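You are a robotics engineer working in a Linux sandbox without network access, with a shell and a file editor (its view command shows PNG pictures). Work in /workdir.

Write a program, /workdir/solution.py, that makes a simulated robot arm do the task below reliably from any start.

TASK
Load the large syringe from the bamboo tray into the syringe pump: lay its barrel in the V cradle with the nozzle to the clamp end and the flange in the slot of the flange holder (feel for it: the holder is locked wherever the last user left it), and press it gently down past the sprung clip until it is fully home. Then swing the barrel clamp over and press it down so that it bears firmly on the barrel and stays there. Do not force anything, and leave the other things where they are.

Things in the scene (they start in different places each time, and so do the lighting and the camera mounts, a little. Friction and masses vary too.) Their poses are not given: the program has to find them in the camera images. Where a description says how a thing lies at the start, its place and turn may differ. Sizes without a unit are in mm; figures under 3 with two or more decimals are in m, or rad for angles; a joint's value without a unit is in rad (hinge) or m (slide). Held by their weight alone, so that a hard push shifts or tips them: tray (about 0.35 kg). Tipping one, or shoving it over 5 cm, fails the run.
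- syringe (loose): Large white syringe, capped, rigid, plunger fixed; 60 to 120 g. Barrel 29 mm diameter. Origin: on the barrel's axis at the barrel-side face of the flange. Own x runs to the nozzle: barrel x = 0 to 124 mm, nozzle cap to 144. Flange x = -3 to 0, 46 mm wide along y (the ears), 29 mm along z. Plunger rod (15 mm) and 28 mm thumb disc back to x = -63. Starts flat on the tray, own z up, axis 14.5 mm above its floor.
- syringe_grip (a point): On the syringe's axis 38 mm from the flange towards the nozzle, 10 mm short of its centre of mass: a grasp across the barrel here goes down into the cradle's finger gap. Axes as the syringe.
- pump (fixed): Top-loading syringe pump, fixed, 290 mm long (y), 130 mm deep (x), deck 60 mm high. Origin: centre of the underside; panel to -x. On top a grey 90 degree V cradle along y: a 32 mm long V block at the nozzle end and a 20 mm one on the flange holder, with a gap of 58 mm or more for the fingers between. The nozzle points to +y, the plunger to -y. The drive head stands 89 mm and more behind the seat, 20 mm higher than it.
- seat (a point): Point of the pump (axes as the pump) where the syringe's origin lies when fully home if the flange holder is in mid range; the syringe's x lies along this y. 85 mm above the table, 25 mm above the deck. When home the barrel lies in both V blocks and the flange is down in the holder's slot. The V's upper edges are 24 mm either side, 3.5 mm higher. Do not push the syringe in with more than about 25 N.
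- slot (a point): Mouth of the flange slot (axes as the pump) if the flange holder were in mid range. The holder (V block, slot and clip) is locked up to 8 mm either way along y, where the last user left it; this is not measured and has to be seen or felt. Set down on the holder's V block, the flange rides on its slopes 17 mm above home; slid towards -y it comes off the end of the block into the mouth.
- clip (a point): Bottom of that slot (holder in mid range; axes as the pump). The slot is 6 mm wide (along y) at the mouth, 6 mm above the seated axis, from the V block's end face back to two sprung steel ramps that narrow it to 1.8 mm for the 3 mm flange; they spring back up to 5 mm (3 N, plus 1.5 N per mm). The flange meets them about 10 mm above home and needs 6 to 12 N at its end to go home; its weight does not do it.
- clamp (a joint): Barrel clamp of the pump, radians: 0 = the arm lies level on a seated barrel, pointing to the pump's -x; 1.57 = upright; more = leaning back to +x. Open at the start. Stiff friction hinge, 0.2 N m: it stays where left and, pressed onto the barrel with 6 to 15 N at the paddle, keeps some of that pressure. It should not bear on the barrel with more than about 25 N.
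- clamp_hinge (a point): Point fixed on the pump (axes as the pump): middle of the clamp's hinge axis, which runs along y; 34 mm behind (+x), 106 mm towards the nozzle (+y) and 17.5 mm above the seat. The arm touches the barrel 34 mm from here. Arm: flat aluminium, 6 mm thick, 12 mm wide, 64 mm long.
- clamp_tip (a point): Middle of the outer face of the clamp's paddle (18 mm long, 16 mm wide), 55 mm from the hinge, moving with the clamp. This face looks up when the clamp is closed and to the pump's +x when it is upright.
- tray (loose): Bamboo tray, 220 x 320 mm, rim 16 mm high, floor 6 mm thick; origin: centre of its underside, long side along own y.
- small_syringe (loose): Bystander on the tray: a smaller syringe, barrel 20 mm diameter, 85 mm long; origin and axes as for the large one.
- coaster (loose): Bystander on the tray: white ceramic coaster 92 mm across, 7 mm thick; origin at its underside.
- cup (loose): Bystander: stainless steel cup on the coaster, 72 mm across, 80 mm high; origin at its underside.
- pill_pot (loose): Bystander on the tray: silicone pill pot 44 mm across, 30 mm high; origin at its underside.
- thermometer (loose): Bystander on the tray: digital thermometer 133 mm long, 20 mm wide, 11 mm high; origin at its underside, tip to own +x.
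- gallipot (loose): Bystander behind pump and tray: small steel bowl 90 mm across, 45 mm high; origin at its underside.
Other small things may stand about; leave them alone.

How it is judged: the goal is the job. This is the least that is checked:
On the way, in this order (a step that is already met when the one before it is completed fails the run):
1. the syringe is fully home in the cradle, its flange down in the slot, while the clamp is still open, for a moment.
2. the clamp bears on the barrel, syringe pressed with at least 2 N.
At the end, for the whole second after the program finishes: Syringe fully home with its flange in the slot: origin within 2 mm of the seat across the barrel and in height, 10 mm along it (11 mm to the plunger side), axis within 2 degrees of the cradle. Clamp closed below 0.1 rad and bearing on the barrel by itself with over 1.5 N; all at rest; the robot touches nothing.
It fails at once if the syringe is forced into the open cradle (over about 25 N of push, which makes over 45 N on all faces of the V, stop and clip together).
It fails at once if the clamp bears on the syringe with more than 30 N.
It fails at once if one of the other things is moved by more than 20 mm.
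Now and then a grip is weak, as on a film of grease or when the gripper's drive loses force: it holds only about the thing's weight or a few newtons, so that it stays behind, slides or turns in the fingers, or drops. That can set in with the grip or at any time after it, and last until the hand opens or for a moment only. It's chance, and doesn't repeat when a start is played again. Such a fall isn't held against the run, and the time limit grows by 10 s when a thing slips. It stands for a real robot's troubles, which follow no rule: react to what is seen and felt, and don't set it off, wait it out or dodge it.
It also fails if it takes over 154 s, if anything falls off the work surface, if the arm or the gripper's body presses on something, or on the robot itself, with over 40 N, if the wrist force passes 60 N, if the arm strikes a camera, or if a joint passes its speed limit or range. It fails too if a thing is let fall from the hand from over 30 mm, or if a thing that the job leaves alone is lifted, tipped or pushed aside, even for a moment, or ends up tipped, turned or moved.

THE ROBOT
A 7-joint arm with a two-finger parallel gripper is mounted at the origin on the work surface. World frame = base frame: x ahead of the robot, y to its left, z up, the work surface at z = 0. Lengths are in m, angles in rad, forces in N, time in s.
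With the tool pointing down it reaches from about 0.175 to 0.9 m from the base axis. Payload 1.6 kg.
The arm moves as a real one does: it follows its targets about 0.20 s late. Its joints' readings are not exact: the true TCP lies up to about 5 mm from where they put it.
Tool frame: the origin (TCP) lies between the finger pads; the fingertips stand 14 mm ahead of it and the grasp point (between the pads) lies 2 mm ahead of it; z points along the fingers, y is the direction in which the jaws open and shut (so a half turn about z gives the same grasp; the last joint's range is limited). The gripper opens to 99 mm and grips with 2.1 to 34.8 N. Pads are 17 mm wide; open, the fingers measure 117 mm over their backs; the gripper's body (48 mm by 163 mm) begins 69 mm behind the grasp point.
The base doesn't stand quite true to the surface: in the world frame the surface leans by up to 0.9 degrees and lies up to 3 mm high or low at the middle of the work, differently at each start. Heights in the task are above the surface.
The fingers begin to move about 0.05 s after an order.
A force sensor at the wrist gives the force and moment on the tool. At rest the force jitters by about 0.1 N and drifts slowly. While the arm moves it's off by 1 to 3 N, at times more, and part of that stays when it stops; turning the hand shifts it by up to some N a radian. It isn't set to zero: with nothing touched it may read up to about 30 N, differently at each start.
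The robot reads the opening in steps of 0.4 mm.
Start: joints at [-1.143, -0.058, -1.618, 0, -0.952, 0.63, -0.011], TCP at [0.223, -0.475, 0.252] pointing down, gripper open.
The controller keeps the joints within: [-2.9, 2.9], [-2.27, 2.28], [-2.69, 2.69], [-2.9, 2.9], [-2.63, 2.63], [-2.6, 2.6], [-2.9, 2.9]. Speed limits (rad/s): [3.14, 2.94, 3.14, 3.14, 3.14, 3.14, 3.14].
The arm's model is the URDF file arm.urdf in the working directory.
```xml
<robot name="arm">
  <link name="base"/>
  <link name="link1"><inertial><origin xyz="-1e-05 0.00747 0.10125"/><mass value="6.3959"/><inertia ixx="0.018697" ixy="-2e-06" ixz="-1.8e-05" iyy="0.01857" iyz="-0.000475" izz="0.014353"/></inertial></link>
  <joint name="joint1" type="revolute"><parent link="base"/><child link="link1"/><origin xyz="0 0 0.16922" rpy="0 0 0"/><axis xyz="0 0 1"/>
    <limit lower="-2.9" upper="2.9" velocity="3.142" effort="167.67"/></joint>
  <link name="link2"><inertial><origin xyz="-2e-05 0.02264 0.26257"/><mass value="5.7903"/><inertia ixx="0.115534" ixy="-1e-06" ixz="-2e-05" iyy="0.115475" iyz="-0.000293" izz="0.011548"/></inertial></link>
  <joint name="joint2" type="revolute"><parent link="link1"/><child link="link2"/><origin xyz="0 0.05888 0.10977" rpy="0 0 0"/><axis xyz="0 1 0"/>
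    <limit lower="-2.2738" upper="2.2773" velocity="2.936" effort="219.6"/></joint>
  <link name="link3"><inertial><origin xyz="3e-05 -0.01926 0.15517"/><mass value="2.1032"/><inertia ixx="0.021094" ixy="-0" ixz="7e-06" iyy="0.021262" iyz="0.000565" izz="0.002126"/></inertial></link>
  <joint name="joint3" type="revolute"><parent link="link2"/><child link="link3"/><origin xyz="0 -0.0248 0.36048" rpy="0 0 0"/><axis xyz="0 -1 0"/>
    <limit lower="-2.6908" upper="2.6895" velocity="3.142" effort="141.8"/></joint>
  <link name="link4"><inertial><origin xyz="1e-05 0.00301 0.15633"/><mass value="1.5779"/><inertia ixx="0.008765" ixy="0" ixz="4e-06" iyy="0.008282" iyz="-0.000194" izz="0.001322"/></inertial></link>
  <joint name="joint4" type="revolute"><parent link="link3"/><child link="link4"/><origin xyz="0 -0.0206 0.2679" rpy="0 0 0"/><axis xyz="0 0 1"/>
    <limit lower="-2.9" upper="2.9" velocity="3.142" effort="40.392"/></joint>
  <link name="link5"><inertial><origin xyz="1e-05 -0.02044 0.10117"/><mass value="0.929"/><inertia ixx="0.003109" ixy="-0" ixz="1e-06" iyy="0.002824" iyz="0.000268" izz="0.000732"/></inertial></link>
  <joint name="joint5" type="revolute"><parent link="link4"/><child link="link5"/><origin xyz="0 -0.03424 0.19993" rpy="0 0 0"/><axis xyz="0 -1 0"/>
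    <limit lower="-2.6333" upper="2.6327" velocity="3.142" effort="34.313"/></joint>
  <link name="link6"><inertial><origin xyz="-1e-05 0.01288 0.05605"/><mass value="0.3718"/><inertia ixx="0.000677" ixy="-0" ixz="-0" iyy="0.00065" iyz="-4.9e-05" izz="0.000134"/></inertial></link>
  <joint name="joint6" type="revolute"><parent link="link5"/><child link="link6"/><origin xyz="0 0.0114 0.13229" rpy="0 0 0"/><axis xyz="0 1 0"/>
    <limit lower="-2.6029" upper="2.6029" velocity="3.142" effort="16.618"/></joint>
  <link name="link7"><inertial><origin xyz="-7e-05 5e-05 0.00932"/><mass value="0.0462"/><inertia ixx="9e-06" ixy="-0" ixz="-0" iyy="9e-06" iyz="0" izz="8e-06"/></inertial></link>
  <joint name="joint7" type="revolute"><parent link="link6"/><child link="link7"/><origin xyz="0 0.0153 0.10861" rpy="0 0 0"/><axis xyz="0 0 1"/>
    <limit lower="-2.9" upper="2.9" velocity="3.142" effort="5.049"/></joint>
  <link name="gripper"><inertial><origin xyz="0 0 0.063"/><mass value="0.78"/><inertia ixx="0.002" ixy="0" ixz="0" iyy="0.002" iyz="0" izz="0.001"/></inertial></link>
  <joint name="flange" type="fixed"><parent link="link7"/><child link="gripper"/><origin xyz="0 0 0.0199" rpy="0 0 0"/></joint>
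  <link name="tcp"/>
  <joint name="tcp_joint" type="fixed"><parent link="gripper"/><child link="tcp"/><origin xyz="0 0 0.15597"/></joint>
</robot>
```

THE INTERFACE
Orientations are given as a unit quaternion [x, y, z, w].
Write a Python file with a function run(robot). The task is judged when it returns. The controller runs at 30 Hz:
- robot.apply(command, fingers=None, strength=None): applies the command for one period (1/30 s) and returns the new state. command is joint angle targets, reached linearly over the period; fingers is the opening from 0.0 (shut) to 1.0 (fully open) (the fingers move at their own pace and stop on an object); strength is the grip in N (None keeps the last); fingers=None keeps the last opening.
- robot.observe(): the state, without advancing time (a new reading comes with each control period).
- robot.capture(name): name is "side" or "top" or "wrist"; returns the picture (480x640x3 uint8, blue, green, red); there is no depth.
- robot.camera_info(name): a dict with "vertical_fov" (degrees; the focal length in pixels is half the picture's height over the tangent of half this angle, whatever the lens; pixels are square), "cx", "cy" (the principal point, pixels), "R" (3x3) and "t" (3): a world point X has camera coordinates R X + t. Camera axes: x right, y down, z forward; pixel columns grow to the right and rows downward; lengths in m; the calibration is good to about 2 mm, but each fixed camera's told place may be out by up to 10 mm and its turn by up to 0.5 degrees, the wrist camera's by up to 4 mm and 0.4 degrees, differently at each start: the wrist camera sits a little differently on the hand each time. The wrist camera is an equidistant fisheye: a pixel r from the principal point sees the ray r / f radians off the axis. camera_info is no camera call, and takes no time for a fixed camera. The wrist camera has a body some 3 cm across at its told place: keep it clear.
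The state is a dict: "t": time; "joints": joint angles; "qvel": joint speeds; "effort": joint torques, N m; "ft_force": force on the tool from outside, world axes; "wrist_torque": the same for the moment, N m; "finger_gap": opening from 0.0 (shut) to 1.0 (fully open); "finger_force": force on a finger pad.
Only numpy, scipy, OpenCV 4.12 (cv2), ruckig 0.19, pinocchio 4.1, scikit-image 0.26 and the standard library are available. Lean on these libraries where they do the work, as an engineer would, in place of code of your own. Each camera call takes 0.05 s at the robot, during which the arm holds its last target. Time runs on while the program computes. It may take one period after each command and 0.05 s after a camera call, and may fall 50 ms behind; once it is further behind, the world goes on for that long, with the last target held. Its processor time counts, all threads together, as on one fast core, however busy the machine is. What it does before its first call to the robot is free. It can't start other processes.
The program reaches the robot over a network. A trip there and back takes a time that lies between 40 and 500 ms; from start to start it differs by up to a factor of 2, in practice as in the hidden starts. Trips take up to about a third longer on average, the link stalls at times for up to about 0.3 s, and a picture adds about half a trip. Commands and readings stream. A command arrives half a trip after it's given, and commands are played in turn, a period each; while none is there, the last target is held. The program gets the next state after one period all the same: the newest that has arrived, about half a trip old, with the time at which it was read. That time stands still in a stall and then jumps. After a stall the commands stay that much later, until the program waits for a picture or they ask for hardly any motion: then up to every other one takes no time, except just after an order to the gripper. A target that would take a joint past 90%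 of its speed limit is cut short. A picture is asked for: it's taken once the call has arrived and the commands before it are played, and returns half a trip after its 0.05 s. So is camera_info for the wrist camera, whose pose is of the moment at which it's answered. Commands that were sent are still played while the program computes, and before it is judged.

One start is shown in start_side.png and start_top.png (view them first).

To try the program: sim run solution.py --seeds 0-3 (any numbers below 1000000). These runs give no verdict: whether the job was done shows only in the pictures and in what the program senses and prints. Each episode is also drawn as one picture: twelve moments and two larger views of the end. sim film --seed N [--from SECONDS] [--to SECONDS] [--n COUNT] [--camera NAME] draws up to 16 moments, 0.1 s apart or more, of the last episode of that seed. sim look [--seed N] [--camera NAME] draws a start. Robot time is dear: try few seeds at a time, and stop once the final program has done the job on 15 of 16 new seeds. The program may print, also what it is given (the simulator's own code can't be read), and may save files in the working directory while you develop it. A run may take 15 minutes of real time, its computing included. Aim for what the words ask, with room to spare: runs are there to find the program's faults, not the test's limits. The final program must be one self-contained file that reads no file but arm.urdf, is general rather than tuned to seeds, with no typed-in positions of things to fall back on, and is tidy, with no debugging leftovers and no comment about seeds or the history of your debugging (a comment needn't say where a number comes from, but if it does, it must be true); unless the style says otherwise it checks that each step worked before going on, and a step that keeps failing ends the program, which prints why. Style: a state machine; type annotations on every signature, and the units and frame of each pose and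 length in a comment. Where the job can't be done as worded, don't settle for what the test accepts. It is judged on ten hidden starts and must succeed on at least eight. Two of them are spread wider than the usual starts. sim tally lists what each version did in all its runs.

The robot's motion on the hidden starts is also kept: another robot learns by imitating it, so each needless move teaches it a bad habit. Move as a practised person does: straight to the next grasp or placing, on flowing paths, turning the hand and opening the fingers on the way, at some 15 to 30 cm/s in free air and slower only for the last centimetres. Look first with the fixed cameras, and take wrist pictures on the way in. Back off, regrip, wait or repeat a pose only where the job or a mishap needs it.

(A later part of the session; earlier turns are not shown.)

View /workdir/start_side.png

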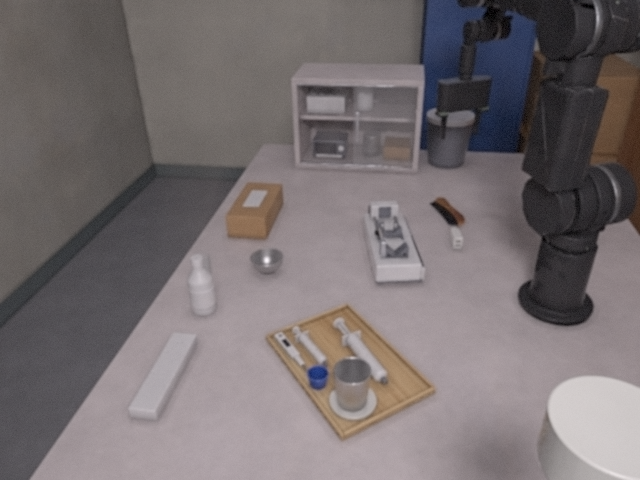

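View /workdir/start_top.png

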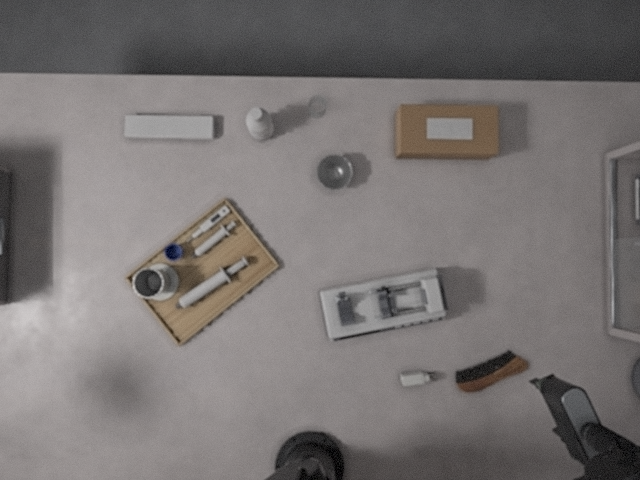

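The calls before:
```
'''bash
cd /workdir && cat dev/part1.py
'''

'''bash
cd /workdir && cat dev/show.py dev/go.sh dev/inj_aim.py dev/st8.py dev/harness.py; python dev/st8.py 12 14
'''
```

```text
"""Load the large syringe into the syringe pump and close the barrel clamp.

The top camera finds syringe and pump roughly. The wrist camera then measures them by fitting
edge models, and the wrist force sensor guides everything that touches.

Units: metres, radians, newtons and seconds, except that shape tables and names ending in _MM
are in millimetres. A pose is a 4x4 matrix that takes own coordinates to the parent frame's.
Frames:
  world    the robot's base, z up.
  tool     origin at the TCP, z along the fingers, y along the jaws' travel.
  pump     origin at the seat (holder in mid range), y towards the nozzle, x to the clamp, z up.
  syringe  origin on the axis at the flange's barrel side, x to the nozzle, y along the ears.
"""
from __future__ import annotations

from collections import Counter, deque
from dataclasses import dataclass, replace
from enum import Enum, auto
from functools import partial
from typing import Any, Callable, Iterable, Optional, Sequence

import cv2
import numpy as np
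import pinocchio as pin
import ruckig
from numpy.linalg import inv, norm
from scipy.interpolate import BSpline
from scipy.spatial.transform import Rotation
from skimage.segmentation import clear_border

cv2.setNumThreads(1)

Array = np.ndarray
Box = tuple[float, float, float, float, float, float]  # x, y and z ranges, mm, in a part's frame
Blocker = tuple[Array, Sequence[Box]]                  # a part's world pose and its boxes
Patch = tuple[float, float, float, float, float]       # x and y ranges (mm) and a shade

MM = 1e-3
PERIOD = 1 / 30


# ---------------------------------------------------------------------------- geometry

def make_pose(position: Any = (0, 0, 0), rotvec: Any = (0, 0, 0)) -> Array:
    """Pose from a position (m) and a rotation vector (rad), both in the parent frame."""
    pose = np.eye(4)
    pose[:3, :3] = pin.exp3(np.asarray(rotvec, float))
    pose[:3, 3] = position
    return pose


def shift_mm(x: float = 0.0, y: float = 0.0, z: float = 0.0) -> Array:
    """Pure translation, given in mm."""
    return make_pose(np.array([x, y, z]) * MM)


def transform(pose: Array, points: Any) -> Array:
    """Points (m) from a pose's own frame to its parent frame."""
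    return np.asarray(points) @ pose[:3, :3].T + pose[:3, 3]


def yaw_of(pose: Array) -> float:
    """Heading of a pose's x axis about the parent's z, rad."""
    return float(np.arctan2(pose[1, 0], pose[0, 0]))


def tilts(pose: Array) -> Array:
    """Roll, pitch and yaw of a pose in its parent frame, rad."""
    return Rotation.from_matrix(pose[:3, :3]).as_euler("xyz")


def with_tilts(pose: Array, roll: float, pitch: float) -> Array:
    """The pose at the same place and heading with another roll and pitch, rad."""
    turn = Rotation.from_euler("xyz", (roll, pitch, yaw_of(pose)))
    return make_pose(pose[:3, 3], turn.as_rotvec())


def at_height(pose: Array, height: float) -> Array:
    """The same world pose at world z = height, m."""
    return make_pose((0, 0, height - pose[2, 3])) @ pose


def span(reach: float, step: float) -> Array:
    """Values from -reach to reach, a step apart."""
    return np.arange(-reach, reach + step / 2, step)


# ---------------------------------------------------------------------------- cameras

@dataclass(frozen=True)
class Camera:
    pose: Array    # camera in the world, m
    focal: float   # pixels
    centre: Array  # principal point, pixels
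    fisheye: bool

    @staticmethod
    def from_info(info: dict[str, Any], fisheye: bool) -> Camera:
        world_in_camera = np.eye(4)
        world_in_camera[:3, :3], world_in_camera[:3, 3] = info["R"], info["t"]
        focal = 240 / np.tan(np.radians(info["vertical_fov"]) / 2)
        return Camera(inv(world_in_camera), focal, np.array([info["cx"], info["cy"]]), fisheye)

    def project(self, points: Array) -> Array:
        """Pixels of world points (m)."""
        local = (points - self.pose[:3, 3]) @ self.pose[:3, :3]
        radius = np.hypot(local[..., 0], local[..., 1]) + 1e-12
        scale = np.arctan2(radius, local[..., 2]) / radius if self.fisheye else 1 / local[..., 2]
        return local[..., :2] * (self.focal * scale)[..., None] + self.centre

    def point_at(self, pixel: Array, height: float) -> Array:
        """World point (m) that a pinhole camera's pixel sees at world z = height (m)."""
        ray = self.pose[:3, :3] @ np.r_[(pixel - self.centre) / self.focal, 1]
        return self.pose[:3, 3] + ray * (height - self.pose[2, 3]) / ray[2]

    def eye_mm(self, pose: Array) -> Array:
        """The camera's place in the frame of a thing with this world pose, mm."""
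        return transform(inv(pose), self.pose[:3, 3]) / MM


def sample(image: Array, pixels: Array) -> Array:
    """The image interpolated at a grid of pixels."""
    return cv2.remap(image, pixels.astype(np.float32), None, cv2.INTER_LINEAR,
                     borderMode=cv2.BORDER_REPLICATE)


def grey(picture: Array) -> Array:
    return cv2.cvtColor(picture.astype(np.float32), cv2.COLOR_BGR2GRAY)


def whiteness(picture: Array, red_weight: float) -> Array:
    """Blue less some red, after white balance: white things stand out from bamboo."""
    balance = np.median(picture[::8, ::8].reshape(-1, 3), axis=0)
    balanced = (picture * (130 / balance)).astype(np.float32)
    return (balanced[..., 0] - red_weight * balanced[..., 2]) / (1 - red_weight)


# ---------------------------------------------------------------------------- top view

# Plans: how each thing looks from above, in its own frame. The first patch is the background.
PUMP_PLAN: list[Patch] = [
    (-68, 54, -132, 144, 1.0),                               # deck
    (-68, -60, 15, 130, -0.7), (-68, -60, -132, 15, 0.2),    # screen, keys
    (-31, 31, 86, 118, -1.0), (-34, 34, -15, 20, -1.2),      # nozzle block, flange holder
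    (-34, 34, -88, -15, -0.2), (-26, 26, -88, -15, 0.6),     # guide rods, deck between them
    (-38, 38, -134, -124, -0.2)]                             # end plate
SYRINGE_PLAN: list[Patch] = [
    (-78, 150, -30, 30, -1.0),
    (0, 122, -14, 14, 1.0), (-4, 1, -23, 23, 1.0),           # barrel, flange
    (-60, -3, -7.5, 7.5, 0.7), (-64, -59, -14, 14, 1.0)]     # rod, thumb disc
WORKSPACE_CENTRE = (0.47, 0.0)  # world x, y of the middle of the area searched, m
WORKSPACE_REACH = 0.47          # its half width, m


def plan_template(plan: list[Patch], cell: float) -> Array:
    """A plan drawn with pixels of `cell` m."""
    x0, x1, y0, y1, shade = plan[0]
    size = cell / MM
    x, y = np.meshgrid(np.arange(x0, x1, size), np.arange(y0, y1, size))
    template = np.full(x.shape, shade)
    for x0, x1, y0, y1, shade in plan[1:]:
        cover_x = np.clip(np.minimum(x - x0, x1 - x) / size + 0.5, 0, 1)
        cover_y = np.clip(np.minimum(y - y0, y1 - y) / size + 0.5, 0, 1)
        template += (shade - template) * cover_x * cover_y
    return template.astype(np.float32)


def match_plan(image: Array, camera: Camera, plan: list[Patch], centre: Array, reach: float,
               cell: float, yaws: Array) -> list[tuple[float, Array]]:
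    """Score and world pose of the plan's middle at each yaw, best first.

    Searches the level plane through `centre` (world, m), `reach` m each way, in `cell` m steps.
    """
    template = plan_template(plan, cell)
    rows, cols = template.shape
    margin, half = int(reach / cell), int((reach + 0.16) / cell)
    x, y = np.meshgrid(*[np.arange(-half, half + 1) * cell] * 2)
    view = sample(image, camera.project(np.dstack([x, y, 0 * x]) + centre))
    matches = []
    for yaw in yaws:
        frame = make_pose(centre, (0, 0, yaw))
        corner = half - frame[:2, :2] @ [margin + (cols - 1) / 2, margin + (rows - 1) / 2]
        turned = cv2.warpAffine(view, np.c_[frame[:2, :2], corner],
                                (2 * margin + cols, 2 * margin + rows),
                                flags=cv2.INTER_LINEAR | cv2.WARP_INVERSE_MAP,
                                borderMode=cv2.BORDER_REFLECT)
        _, score, _, (i, j) = cv2.minMaxLoc(
            cv2.matchTemplate(turned, template, cv2.TM_CCOEFF_NORMED))
        matches.append((score, frame @ make_pose(((i - margin) * cell, (j - margin) * cell, 0))))
    return sorted(matches, key=lambda match: -match[0])


def find_plan(image: Array, camera: Camera, plan: list[Patch], height: float,
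              max_yaw: float) -> tuple[Array, float]:
    """World pose (m) and correlation of a thing whose origin lies at world z = height (m)."""
    rough = match_plan(cv2.GaussianBlur(image, (0, 0), 1.0), camera, plan,
                       np.array([*WORKSPACE_CENTRE, height]), WORKSPACE_REACH, 6 * MM,
                       span(max_yaw, np.radians(6)))
    cell, turns = 2 * MM, np.radians(span(4.5, 1.5))
    score, middle = max((match_plan(image, camera, plan, pose[:3, 3], 16 * MM, cell,
                                    yaw_of(pose) + turns)[0] for _, pose in rough[:8]),
                        key=lambda match: match[0])
    rows, cols = plan_template(plan, cell).shape
    return middle @ shift_mm(-plan[0][0] - (cols - 1) / 2 * cell / MM,
                             -plan[0][2] - (rows - 1) / 2 * cell / MM), score


def find_change(picture: Array, backdrop: Array,
                painted: Array) -> Optional[tuple[Array, Array]]:
    """Pixels of the two ends of the largest new thing in a top picture, the arm apart.

    Where `painted` is set the backdrop is made up, and only what is much whiter counts.
    """
    change = whiteness(picture, 0.3) - whiteness(backdrop, 0.3)
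    fine, broad = cv2.GaussianBlur(change, (0, 0), 1.5), cv2.GaussianBlur(change, (0, 0), 10)
    new = np.where(painted, fine > 35, (np.abs(fine - broad) > 7) & (np.abs(fine) > 7))
    for view in (grey(picture), grey(backdrop)):  # the arm: dark, and comes in over the border
        dark = cv2.blur(view, (3, 3)) < 0.55 * np.median(view)
        arm = dark & ~clear_border(dark)
        new &= cv2.dilate(arm.astype(np.uint8), np.ones((35, 35))) == 0
    new = cv2.morphologyEx(new.astype(np.uint8), cv2.MORPH_CLOSE, np.ones((13, 13)))
    count, labels, stats, _ = cv2.connectedComponentsWithStats(new)
    if count < 2 or stats[1:, cv2.CC_STAT_AREA].max() < 150:
        return None
    pixels = np.argwhere(labels == 1 + stats[1:, cv2.CC_STAT_AREA].argmax())[:, ::-1]
    middle = pixels.mean(axis=0)
    axis = np.linalg.eigh(np.cov(pixels.T))[1][:, 1]
    reach = (pixels - middle) @ axis
    return middle + reach.min() * axis, middle + reach.max() * axis


# ---------------------------------------------------------------------------- edge fitting

# Kinds of edge. Seen from the camera, a STEP is lighter to the left of the way it is drawn,
# EITHER may be lighter on either side, and a LINE is a thin dark line.
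STEP, EITHER, LINE = range(3)
# A fit's unknowns: shift (m) and turn (rad) in the thing's own frame, and a part's travel (m).
X, Y, Z, RX, RY, RZ, TRAVEL = range(7)
# Qualities of a fit: the least that is believed, one not worth a wider search, one beyond doubt.
GOOD_FIT, CLEAN_FIT, SURE_FIT = 0.5, 0.72, 0.86


@dataclass(frozen=True)
class Outline:
    points: Array  # samples on a thing's edges, own frame, m
    along: Array   # unit direction of the edge at each sample, own frame
    kind: Array
    motion: Array  # how far each sample moves per unit of travel, own frame

    @staticmethod
    def of(kind: int, spacing_mm: float, *lines: Any, motion: Any = (0, 0, 0)) -> Outline:
        """Samples along polylines whose corners are given in mm, own frame."""
        starts = np.vstack([np.asarray(line, float)[:-1] for line in lines])
        steps = np.vstack([np.diff(line, axis=0) for line in lines])
        lengths = norm(steps, axis=1, keepdims=True)
        counts = np.maximum(1, (lengths[:, 0] / spacing_mm).astype(int))
        shares = np.concatenate([np.arange(1, count + 1) / (count + 1) for count in counts])
        starts, steps, lengths = (np.repeat(a, counts, axis=0) for a in (starts, steps, lengths))
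        return Outline((starts + shares[:, None] * steps) * MM, steps / lengths,
                       np.full(len(shares), kind), np.tile(motion, (len(shares), 1)))

    def __add__(self, other: Outline) -> Outline:
        return Outline(*map(np.concatenate, zip(vars(self).values(), vars(other).values())))

    def where(self, keep: Any) -> Outline:
        return Outline(*(values[keep] for values in vars(self).values()))

    def placed(self, pose: Array, change: Array) -> Array:
        """The samples in the world (m) once `change` is applied to the world pose."""
        return transform(changed(pose, change), self.points + change[TRAVEL] * self.motion)


@dataclass(frozen=True)
class Fit:
    pose: Array     # world pose of the thing, m
    travel: float   # of its moving part, m
    quality: float  # share of the visible outline that lies on edges in the picture


def best_of(fits: Iterable[Fit]) -> Fit:
    """The best of the fits, trying no further once one is beyond doubt."""
    best = Fit(np.eye(4), 0.0, -1.0)
    for fit in fits:
        best = max(best, fit, key=lambda candidate: candidate.quality)
        if best.quality >= SURE_FIT:
            break
    return best


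def changed(pose: Array, change: Array) -> Array:
    """A world pose (m) after the shift and turn in a fit's unknowns."""
    return pose @ make_pose(change[:RX], change[RX:TRAVEL])


def behind(points: Array, eye: Array, blockers: Sequence[Blocker]) -> Array:
    """Which points a blocker hides from the eye; all in m and in the same frame."""
    unseen = np.zeros(len(points), bool)
    for pose, boxes in blockers:
        origin = transform(inv(pose), eye) / MM
        rays = transform(inv(pose), points) / MM - origin + 1e-9
        for box in np.reshape(boxes, (-1, 3, 2)):
            crossings = (box.T[:, None, :] - origin) / rays
            enter, leave = crossings.min(axis=0).max(axis=1), crossings.max(axis=0).min(axis=1)
            unseen |= (enter < leave) & (enter < 1) & (leave > 0)
    return unseen


def hidden(points: Array, camera: Camera, blockers: Sequence[Blocker]) -> Array:
    """Which world points (m) lie outside the picture or behind one of the blockers."""
    pixels = camera.project(points)
    outside = np.any((pixels < 4) | (pixels > [636, 476]), axis=1)
    return outside | behind(points, camera.pose[:3, 3], blockers)


def linearise(camera: Camera, pose: Array, outline: Outline,
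              change: Array) -> tuple[Array, Array, Array]:
    """The samples' pixels, their left normals, and the pixels' derivatives by the unknowns."""
    points = outline.placed(pose, change)
    pixels = camera.project(points)
    ahead = camera.project(points + 1e-4 * outline.along @ changed(pose, change)[:3, :3].T) - pixels
    normals = np.c_[ahead[:, 1], -ahead[:, 0]] / norm(ahead, axis=1, keepdims=True)
    slopes = np.dstack([(camera.project(outline.placed(pose, change + nudge)) - pixels) / 1e-5
                        for nudge in 1e-5 * np.eye(7)])
    return pixels, normals, slopes


def gradient_field(image: Array, blur: float) -> Array:
    """Direction of the picture's gradient, fading to zero where there is hardly any."""
    smooth = cv2.GaussianBlur(image, (0, 0), blur)
    gx, gy = (cv2.Sobel(smooth, -1, *order, scale=blur / 8) for order in ((1, 0), (0, 1)))
    size = np.sqrt(gx * gx + gy * gy + 25)
    return cv2.merge([gx / size, gy / size])


def search_outline(field: Array, camera: Camera, pose: Array, outline: Outline, change: Array,
                   grid: dict[int, Array], count: int) -> list[Array]:
    """The `count` best distinct changes among all that the grid's values add to `change`."""
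    outline = outline.where(outline.kind != LINE)
    outline = outline.where(slice(None, None, max(1, len(outline.kind) // 80)))
    pixels, normals, slopes = (a.astype(np.float32)
                               for a in linearise(camera, pose, outline, change))
    values = np.stack(np.meshgrid(*grid.values()), axis=-1).reshape(-1, len(grid))
    steps = np.zeros((len(values), 7), np.float32)
    steps[:, list(grid)] = values
    scores = []
    for batch in np.array_split(steps, len(steps) // 2000 + 1):
        seen = sample(field, pixels + (batch @ slopes.reshape(-1, 7).T).reshape(len(batch), -1, 2))
        match = seen[..., 0] * normals[:, 0] + seen[..., 1] * normals[:, 1]
        agree = np.where(outline.kind == EITHER, 0.7 * match, np.abs(match))
        scores.append((match * agree).mean(axis=1))
    score, best = np.concatenate(scores), []
    for _ in range(count):
        best.append(change + steps[score.argmax()])
        moves = (steps - steps[score.argmax()]) @ slopes[::12].reshape(-1, 7).T
        score[np.abs(moves).max(axis=1) < 8] = -1
    return best


def nearest_edges(image: Array, pixels: Array, normals: Array, kind: Array,
                  reach: float) -> tuple[Array, Array]:
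    """Offset along each normal (pixels) to a fitting edge within reach, and its strength 0..1."""
    offsets = span(reach + 2, 0.5)
    across = pixels[:, None] + offsets[:, None] * normals[:, None]
    tangents = np.c_[-normals[:, 1], normals[:, 0]][:, None]
    profile = np.mean([sample(image, across + k * tangents) for k in (-1.5, 0, 1.5)], axis=0)
    step = profile[:, 5:-1] - profile[:, 1:-5]
    line = (profile[:, 6:] + profile[:, :-6]) / 2 - profile[:, 3:-3]
    response = np.choose(kind[:, None], [step, np.abs(step), line])
    before, here, after = response[:, :-2], response[:, 1:-1], response[:, 2:]
    offsets = offsets[4:-4]
    merit = np.where((here >= before) & (here > after), here, 0)
    merit = merit * np.exp(-0.5 * (offsets / reach) ** 2)
    best = np.arange(len(pixels)), merit.argmax(axis=1)
    curvature = np.minimum(before[best] - 2 * here[best] + after[best], -1e-6)
    fraction = np.clip((before[best] - after[best]) / curvature, -1, 1) / 4
    return offsets[best[1]] + fraction, np.clip((merit[best] - 3) / 6, 0, 1)


def refine_outline(image: Array, camera: Camera, pose: Array, outline: Outline, change: Array,
                   spread: Array, reaches: Sequence[float]) -> tuple[Array, float]:
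    """Robust least squares onto edges within each reach (pixels) in turn; also the quality.

    `spread` is the deviation that the unknowns are expected to have.
    """
    for reach in reaches:
        pixels, normals, slopes = linearise(camera, pose, outline, change)
        slopes = np.einsum("nc,ncp->np", normals, slopes)
        offsets, strength = nearest_edges(image, pixels, normals, outline.kind, reach)
        update = np.zeros(7)
        for scale in (reach, reach / 2, reach / 3):
            weights = strength / (1 + ((offsets - slopes @ update) / scale) ** 2) ** 2
            update = np.linalg.solve((slopes.T * weights) @ slopes + np.diag(spread ** -2.0),
                                     (slopes.T * weights) @ offsets - change / spread ** 2)
        change = change + update
    on_edge, moving = strength * (np.abs(offsets - slopes @ update) < 1), outline.motion.any(axis=1)
    return change, float(np.mean([on_edge[part].mean() for part in (moving, ~moving) if part.any()]))


def fit_shape(image: Array, camera: Camera, guess: Array, shape: Callable[[Array], Outline],
              blockers: Sequence[Blocker], grid: dict[int, Array], spread: Sequence[float],
              tries: int = 3) -> Fit:
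    """Fit a shape, whose outline depends on the eye's place (own frame, mm), near a world pose.

    The best few points of the grid are refined, searched round more finely and refined again.
    """
    def visible(change: Array) -> Outline:
        outline = shape(camera.eye_mm(changed(guess, change)))
        return outline.where(~hidden(outline.placed(guess, change), camera, blockers))

    best, outline, prior = Fit(guess, 0.0, 0.0), visible(np.zeros(7)), np.array(spread)
    if len(outline.kind) < 30:
        return best
    sharp, fine_field = cv2.GaussianBlur(image, (0, 0), 0.6), gradient_field(image, 1.0)
    fine_grid = {unknown: np.linspace(-1, 1, 5) * min(values[1] - values[0], 2 * prior[unknown])
                 for unknown, values in grid.items()}
    for change in search_outline(gradient_field(image, 2.5), camera, guess, outline, np.zeros(7),
                                 grid, tries):
        outline = visible(change)
        if len(outline.kind) < 30:
            continue
        change, _ = refine_outline(sharp, camera, guess, outline, change, prior, (6, 4))
        change, = search_outline(fine_field, camera, guess, outline, change, fine_grid, 1)
        change, quality = refine_outline(sharp, camera, guess, outline, change, prior, (4, 3, 2))
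        if quality > best.quality:
            best = Fit(changed(guess, change), float(change[TRAVEL]), quality)
    return best


# ---------------------------------------------------------------------------- shapes (mm)

SEATED = make_pose(rotvec=(0, 0, np.pi / 2))  # axes of the seated syringe in the pump frame
SYRINGE_BOXES: list[Box] = [(0, 126, -15.5, 15.5, -8, 8), (0, 126, -9, 9, -15, 15),
                            (124, 146, -6, 6, -6, 6), (-4, 1, -24, 24, -15.5, 15.5),
                            (-62, 0, -8.5, 8.5, -6, 6), (-64, -58, -15, 15, -14, 14)]


def hand_boxes(gap: float) -> list[Box]:
    """Boxes round the gripper's body and fingers in the tool frame, at an opening in m."""
    boxes: list[Box] = [(-26, 26, -85, 85, -140, -67)]
    for side in (-1, 1):
        for half_width, depth, top, bottom in ((9, 11, -30, 14), (14, 13, -67, -26),
                                               (20, 42, -67, -50)):
            low, high = sorted((side * (gap / MM / 2 - 1.5), side * (gap / MM / 2 + depth)))
            boxes.append((-half_width, half_width, low, high, top, bottom))
    return boxes


def open_fingers_outline(eye_mm: Array) -> Outline:
    """Silhouette of the fully open fingers in the tool frame, as the wrist camera sees it."""
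    return Outline.of(
        STEP, 0.8,
        [(-7.5, 56.5, 14.1), (-7.5, 53.2, 14.3)], [(-7.5, 58.2, -20.2), (-7.5, 56.9, 10.8)],
        [(-12, 58.4, -28.9), (-12, 56, -28.6)], [(-12, 60, -46.4), (-12, 58.7, -30.9)],
        [(7.5, -50.8, -28.4), (7.5, -50.5, 11.6)], [(6.9, -50.1, 11.6), (-7, -50.2, 11.6)],
        [(-7.5, -54.8, 14.8), (-7.5, -57.4, 14.6)], [(-7.5, -56.5, 4.5), (-7.5, -59.2, -20.8)],
        [(-12, -55, -28.9), (-12, -59.8, -28.8)], [(-12, -60.1, -29.5), (-12, -60.5, -37.4)])


def pump_outline(eye_mm: Array) -> Outline:
    """The pump's clearest edges in the pump frame. The part that travels is the flange holder."""
    wide, vee = 31.5, 23.9  # half widths of the V blocks and of their V

    def nozzle_end(y: float, side: int) -> list[tuple[float, float, float]]:
        return [(side * wide, y, 2.9), (side * vee, y, 2.9), (side * 2, y, -19.9)]

    nozzle_block = (
        Outline.of(STEP, 2, [(31, 86, -27.1), (-31, 86, -27.1)], nozzle_end(117.7, -1),
                   nozzle_end(117.7, 1)[:0:-1], [(-wide, 86, 2.9), (-wide, 118, 2.9)])
        + Outline.of(EITHER, 2, nozzle_end(86, -1), [(wide, 86, -24), *nozzle_end(86, 1)],
                     *[[(x, 86, 2.9), (x, 118, 2.9)] for x in (-vee, vee)]))
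    pusher_plate = Outline.of(
        STEP, 2, [(-18.3, -89.5, -21.7), (18.3, -89.5, -21.7), (18.3, -89.5, 20.2)],
        [(18.3, -91.4, 20.2), (-18.3, -91.4, 20.2), (-18.3, -91.4, -21.7)])
    screen = Outline.of(STEP, 5, [(-61.6, 110, -30.6), (-61.6, 30, -30.6)])
    rod_sides = []
    for x in (-30.3, 30.3):
        axis = np.array([(x, -35, -17.2), (x, -88, -17.2)])
        across = np.cross(eye_mm - axis[0], (0, 1, 0))
        rod_sides += [axis + side * 4 * across / norm(across) for side in (-1, 1)]

    profile = [(-wide, 2.7), (-vee, 2.7), (-9.5, -11.4), (9.5, -11.4), (vee, 2.7), (wide, 2.7)]
    knob = [(36.4 + 6.2 * np.cos(a), 3.7 + 6.2 * np.sin(a), -9.4) for a in np.linspace(1.3, -1.3, 7)]
    posts = [[(side * x, y, 8.5) for x, y in ((13.2, -14.8), (13.2, -10.3), (26.3, -10.3),
                                              (26.3, -14.8))] for side in (-1, 1)]
    holder = (
        Outline.of(STEP, 2, *[[(x, y, z) for x, z in profile] for y in (0, 19.7)], knob,
                   [(wide, 20, 2.7), (wide, 9, 2.7)], motion=(0, 1, 0))
        + Outline.of(EITHER, 2, *[[(x, 1, z), (x, 20, z)] for x, z in profile[:-1]], *posts,
                     motion=(0, 1, 0)))
    return nozzle_block + pusher_plate + screen + Outline.of(EITHER, 5, *rod_sides) + holder


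def ring(x: float, radius: float, middle: float, half_angle: float) -> Array:
    """Corners (mm) of an arc round the syringe's axis; angles run from its z towards its y."""
    angles = middle + np.linspace(-half_angle, half_angle, 9)
    return np.c_[np.full(9, x), radius * np.sin(angles), radius * np.cos(angles)]


def box_edges(box: Box, eye_mm: Array) -> list[Array]:
    """The edges of a box that border a face turned to the eye, all in mm."""
    limits, edges = np.reshape(box, (3, 2)), []
    facing = np.c_[eye_mm < limits[:, 0], eye_mm > limits[:, 1]]
    for along, first, second in ((0, 1, 2), (1, 2, 0), (2, 0, 1)):
        for i, j in np.ndindex(2, 2):
            if facing[first, i] or facing[second, j]:
                edge = np.empty((2, 3))
                edge[:, along], edge[:, first] = limits[along], limits[first, i]
                edge[:, second] = limits[second, j]
                edges.append(edge)
    return edges


def syringe_outline(eye_mm: Array) -> Outline:
    """The syringe's edges and scale rings in its own frame."""
    radius = 14.6
    facing = np.arctan2(eye_mm[1], eye_mm[2])
    grazing = np.arccos(min(1, radius / np.hypot(eye_mm[1], eye_mm[2])))
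    barrel = np.stack([ring(x, radius, facing, grazing)[[0, -1]] for x in (8, 118)], axis=1)
    nearest_rib = round(facing / (np.pi / 2)) * np.pi / 2  # the rod's section is a cross
    rod = np.stack([ring(x, 7.55, nearest_rib, 1.47)[[0, -1]] for x in (-10, -56)], axis=1)
    flange = Outline.of(EITHER, 2, *box_edges((-3, -0.45, -23.1, 23.1, -14.5, 14.5), eye_mm))
    barrel_and_rod = [(1, 124, -14, 14, -14, 14), (-60, -4, -8, 8, -8, 8)]
    flange = flange.where(~behind(flange.points, eye_mm * MM, [(np.eye(4), barrel_and_rod)]))
    thumb_disc = Outline.of(EITHER, 2, *[ring(x, 14, facing, 1.2) for x in (-63.7, -60.2)])
    scale = Outline.of(LINE, 3, *[ring(22.2 + 10.1 * k, 15.2, facing, 1.0) for k in range(9)])
    return Outline.of(EITHER, 3, *barrel, *rod) + flange + thumb_disc + scale


def loaded_outline(eye_mm: Array, slide_mm: float) -> Outline:
    """The pump with the syringe at home, in the pump frame, the holder `slide_mm` along y.

    The part that travels is the syringe: its flange rises while its nozzle end stays in the V.
    """
    home = shift_mm(y=slide_mm) @ SEATED
    pump = pump_outline(eye_mm)
    pump = replace(pump, points=pump.points + slide_mm * MM * pump.motion, motion=0 * pump.motion)
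    pump = pump.where(~behind(pump.points, eye_mm * MM, [(home, SYRINGE_BOXES)]))
    syringe = syringe_outline(transform(inv(home), eye_mm * MM) / MM)
    syringe = syringe.where(syringe.points[:, 2] > -3 * MM)  # the cradle hides the rest
    points, pivot = transform(home, syringe.points), np.array([0, 118, -10]) * MM
    lift = np.cross([-1 / (pivot[1] - slide_mm * MM), 0, 0], points - pivot)
    return pump + Outline(points, syringe.along @ home[:3, :3].T, syringe.kind, lift)


def clamp_outline(eye_mm: Array) -> Outline:
    """Top of the closed clamp's arm and paddle, in the pump's axes about the hinge."""
    return Outline.of(EITHER, 1.5, [(-20, 6, 3), (-62, 6, 3)], [(-20, -6, 3), (-45, -6, 3)],
                      [(-46.5, 6, 3), (-46.5, -6, 3)], [(-63.8, 6, 3), (-63.8, -6, 3)])
```

```text
import sys;sys.path.insert(0,'dev')
from c import *
def load(s):return pickle.load(open(f'data/r{s}.pkl','rb'))
def trace(s,a,b,every=3):
    d=load(s);P=[n['pump'] for n in d['notes'] if 'pump' in n][-1];Pi=np.linalg.inv(P);L=d['log'];print(d['marks'])
    m=dict(d['marks'][::-1]);i0=m[a];i1=m[b] if isinstance(b,str) else min(len(L),i0+b);f0=np.mean([l[2]['ft_force'] for l in L[i0-4:i0+3]],0);t0=np.mean([l[2]['wrist_torque'] for l in L[i0-4:i0+3]],0)
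    np.set_printoptions(precision=2,formatter={'float':lambda v:'%7.2f'%v})
    for c,f,r in L[i0:i1:every]:print('%.2f'%r['t'],(Pi@fk(c))[:3,3]*1e3,(Pi@fk(r['joints']))[:3,3]*1e3,P[:3,:3].T@(r['ft_force']-f0),P[:3,:3].T@(r['wrist_torque']-t0),'%.1f %.1f'%(r['finger_gap']*99,r['finger_force']))
if __name__=='__main__':
    a=sys.argv;trace(a[1],a[2],int(a[3]) if a[3].isdigit() else a[3],int(a[4]))
#!/bin/bash
cd /workdir; cat dev/part1.py dev/part2.py > dev/sol.py; cat dev/sol.py dev/harness.py $2 > dev/run.py
sim run dev/run.py --seeds $1 | tee dev/out.txt | grep -v -E "LOG|printed:" | sed 's/peaks (.*limit)//'
awk '/^seed [0-9]+:/{s=$2+0} /LOG/{system("mv "$2" data/r"s".pkl")}' dev/out.txt

def inject(w,c,f,st):
    a=[i for n,i in w.marks if n=='insert']
    if len(a)==1 and w.marks[-1][0]=='insert':
        k=len(w.log)-a[0];k0=[0,16][int(abs(w.pics[0][2]['ft_force'][0])*1e4)%2]
        if k0<=k<k0+6:return c,.36,st
        if k==k0+6:print('      injected at',k0);return c,0.,st
    return c,f,st
import sys;sys.path.insert(0,'dev')
from ov import *;from c import fk
np.set_printoptions(precision=1,suppress=True)
for s in sys.argv[1:]:
    d=load(s);L=d['log'];M=d['marks']+[('end',len(L))]
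    print(s,' '.join('%s %.1f'%(a[0],L[b[1]-1][2]['t']-(L[a[1]-1][2]['t'] if a[1] else 0)) for a,b in zip(M,M[1:]) if b[1]))
    ins=[n for n in d['notes'] if n.get('state')=='insert']
    for (a,b),n in zip([(a,b) for a,b in zip(M,M[1:]) if a[0]=='insert'],ins):
        P=n['pump'];H=inv(P@shift_mm(y=n['slide']));S=L[a[1]:b[1]];pos=np.array([(H@fk(r['joints'])@n['held'])[:3,3]*1e3 for _,_,r in S])
        W=np.array([np.r_[r['ft_force']@P[:3,:3],r['wrist_torque']@P[:3,:3]] for _,_,r in S]);free=(pos[:,2]<27)&(pos[:,2]>21)
        if free.sum()<2:continue
        W-=W[free].mean(0);k=(pos[:,2]<4.5)&(pos[:,2]>1.5);c=np.argmax((W[:,3]>.15)&(pos[:,2]<25))
        print('   first contact h %.1f y %.1f | in clip y %.1f Fy %.1f Tx/l %.1f Fz %.1f | end'%(pos[c,2],pos[c,1],pos[k,1].mean(),W[k,1].mean(),W[k,3].mean()/.16,W[k,2].mean()),pos[-1],W[-1,:3],'Tz %.2f'%W[-1,5],'heldz %.1f'%(n['held'][2,3]*1e3))
    for a,b in zip(M,M[1:]):
        if a[0]=='push_home':
            f=[f for f in d['fits'] if f['shape']=='loaded_outline' and d['pics'][f['pic']][3]<=a[1]][-1];print('   push tcp z',(inv(f['fit']['pose'])@fk(L[b[1]-1][2]['joints']))[:3,3]*1e3)
        if a[0]=='carry':
            g=L[a[1]-1][2]['ft_force']-L[a[1]-45][2]['ft_force'];g0=np.array([l[2]['ft_force'][2] for l in L[a[1]-14:a[1]+10]])-L[a[1]-60][2]['ft_force'][2];print('   grasp Fz',g0[::2])

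_run = run
def run(robot):
    import pickle, time
    class W:
        log=[];notes=[];marks=[];pics=[];fits=[]
        def apply(s,c,f=None,st=None):
            if 'inject' in globals():c,f,st=inject(s,c,f,st)
            r=robot.apply(c,f,st);s.log.append((np.array(c),f,r));return r
        def observe(s):return robot.observe()
        def capture(s,n):
            im=robot.capture(n);s.pics.append((n,im,robot.observe(),len(s.log)));return im
        def camera_info(s,n):
            i=robot.camera_info(n);s.notes.append({'info_'+n:i});return i
    w=W();global fit_shape;_fs=fit_shape
    def fit_shape(image,camera,guess,shape,blockers,grid,spread,tries=3):
        t=time.process_time();r=_fs(image,camera,guess,shape,blockers,grid,spread,tries);d=inv(guess)@r.pose
        print('      fit',w.marks[-1][0],getattr(shape,'__name__','loaded_outline')[:-8],'q %.2f'%r.quality,(d[:3,3]/MM).round(1),np.degrees(pin.log3(d[:3,:3])).round(1),'%.1f'%(r.travel/MM),'%.2fs'%(time.process_time()-t))
        w.fits.append(dict(pic=len(w.pics)-1,state=w.marks[-1][0],cam=camera.__dict__,guess=guess,shape=getattr(shape,'__name__','loaded_outline'),bl=blockers,grid=grid,kw=getattr(shape,'keywords',{}),spread=spread,tries=tries,fit=r.__dict__));return r
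    def wrap(n):
        f=getattr(Job,n)
        def g(self):
            w.marks.append((n,len(w.log)));w.job=self
            if n in('insert','clamp'):w.notes.append(dict(pump=self.pump,held=self.held,slide=self.slide_mm,state=n))
            if 'before' in globals():before(self,n,w)
            r=f(self)
            if n=='insert':w.notes.append(dict(contact=self.carried_mm()))
            return r
        setattr(Job,n,g)
    for st in State:
        if st is not State.DONE:wrap(st.name.lower())
    try:_run(w)
    finally:
        print('      states',' '.join(m[0] for m in w.marks))
        name='data/r_%d.pkl'%int(abs(w.pics[0][2]['ft_force'][0])*1e6);print('LOG',name)
        pickle.dump(dict(log=w.log,notes=w.notes,marks=w.marks,pics=w.pics,fits=w.fits),open(name,'wb'))
12 reach 5.8 grasp 2.8 carry 2.8 aim 0.3 insert 2.4 search 5.8 reach 3.2 grasp 7.5 lay_down 4.0 reach 1.3 grasp 2.9 carry 2.8 aim 0.3 insert 7.0 inspect 2.5 clamp 6.2 verify 0.3
   first contact h 18.1 y -0.6 | in clip y 0.7 Fy 5.8 Tx/l 6.6 Fz 1.5 | end [-0.1  0.7  0.2] [-3.1  5.9 14.1] Tz 0.02 heldz 5.7
   grasp Fz [-2.2 -1.9 -1.  -1.1 -0.8 -0.9 -0.8  3.   4.4  5.8  6.2  6.1]
   grasp Fz [0.6 1.3 1.5 1.5 1.3 1.3 1.2 5.7 6.7 8.  7.8 7.8]
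14 reach 5.8 grasp 2.9 carry 2.6 aim 0.3 insert 2.4 search 5.3 reach 3.3 grasp 7.4 lay_down 3.7 reach 1.3 grasp 2.9 carry 2.6 aim 0.3 insert 6.5 inspect 2.4 clamp 6.0 verify 0.3
   first contact h 17.1 y -0.6 | in clip y 0.7 Fy 5.1 Tx/l 5.9 Fz 1.3 | end [0.  0.5 0.2] [-2.7  7.1 14.9] Tz -0.04 heldz 5.5
   grasp Fz [-1.7 -0.3 -0.5 -0.6 -0.5 -0.7 -0.6  4.5  5.   5.8  5.9  5.8]
   grasp Fz [1.4 1.7 1.  1.4 1.5 1.2 1.3 6.  6.8 7.9 7.9 7.8]
```

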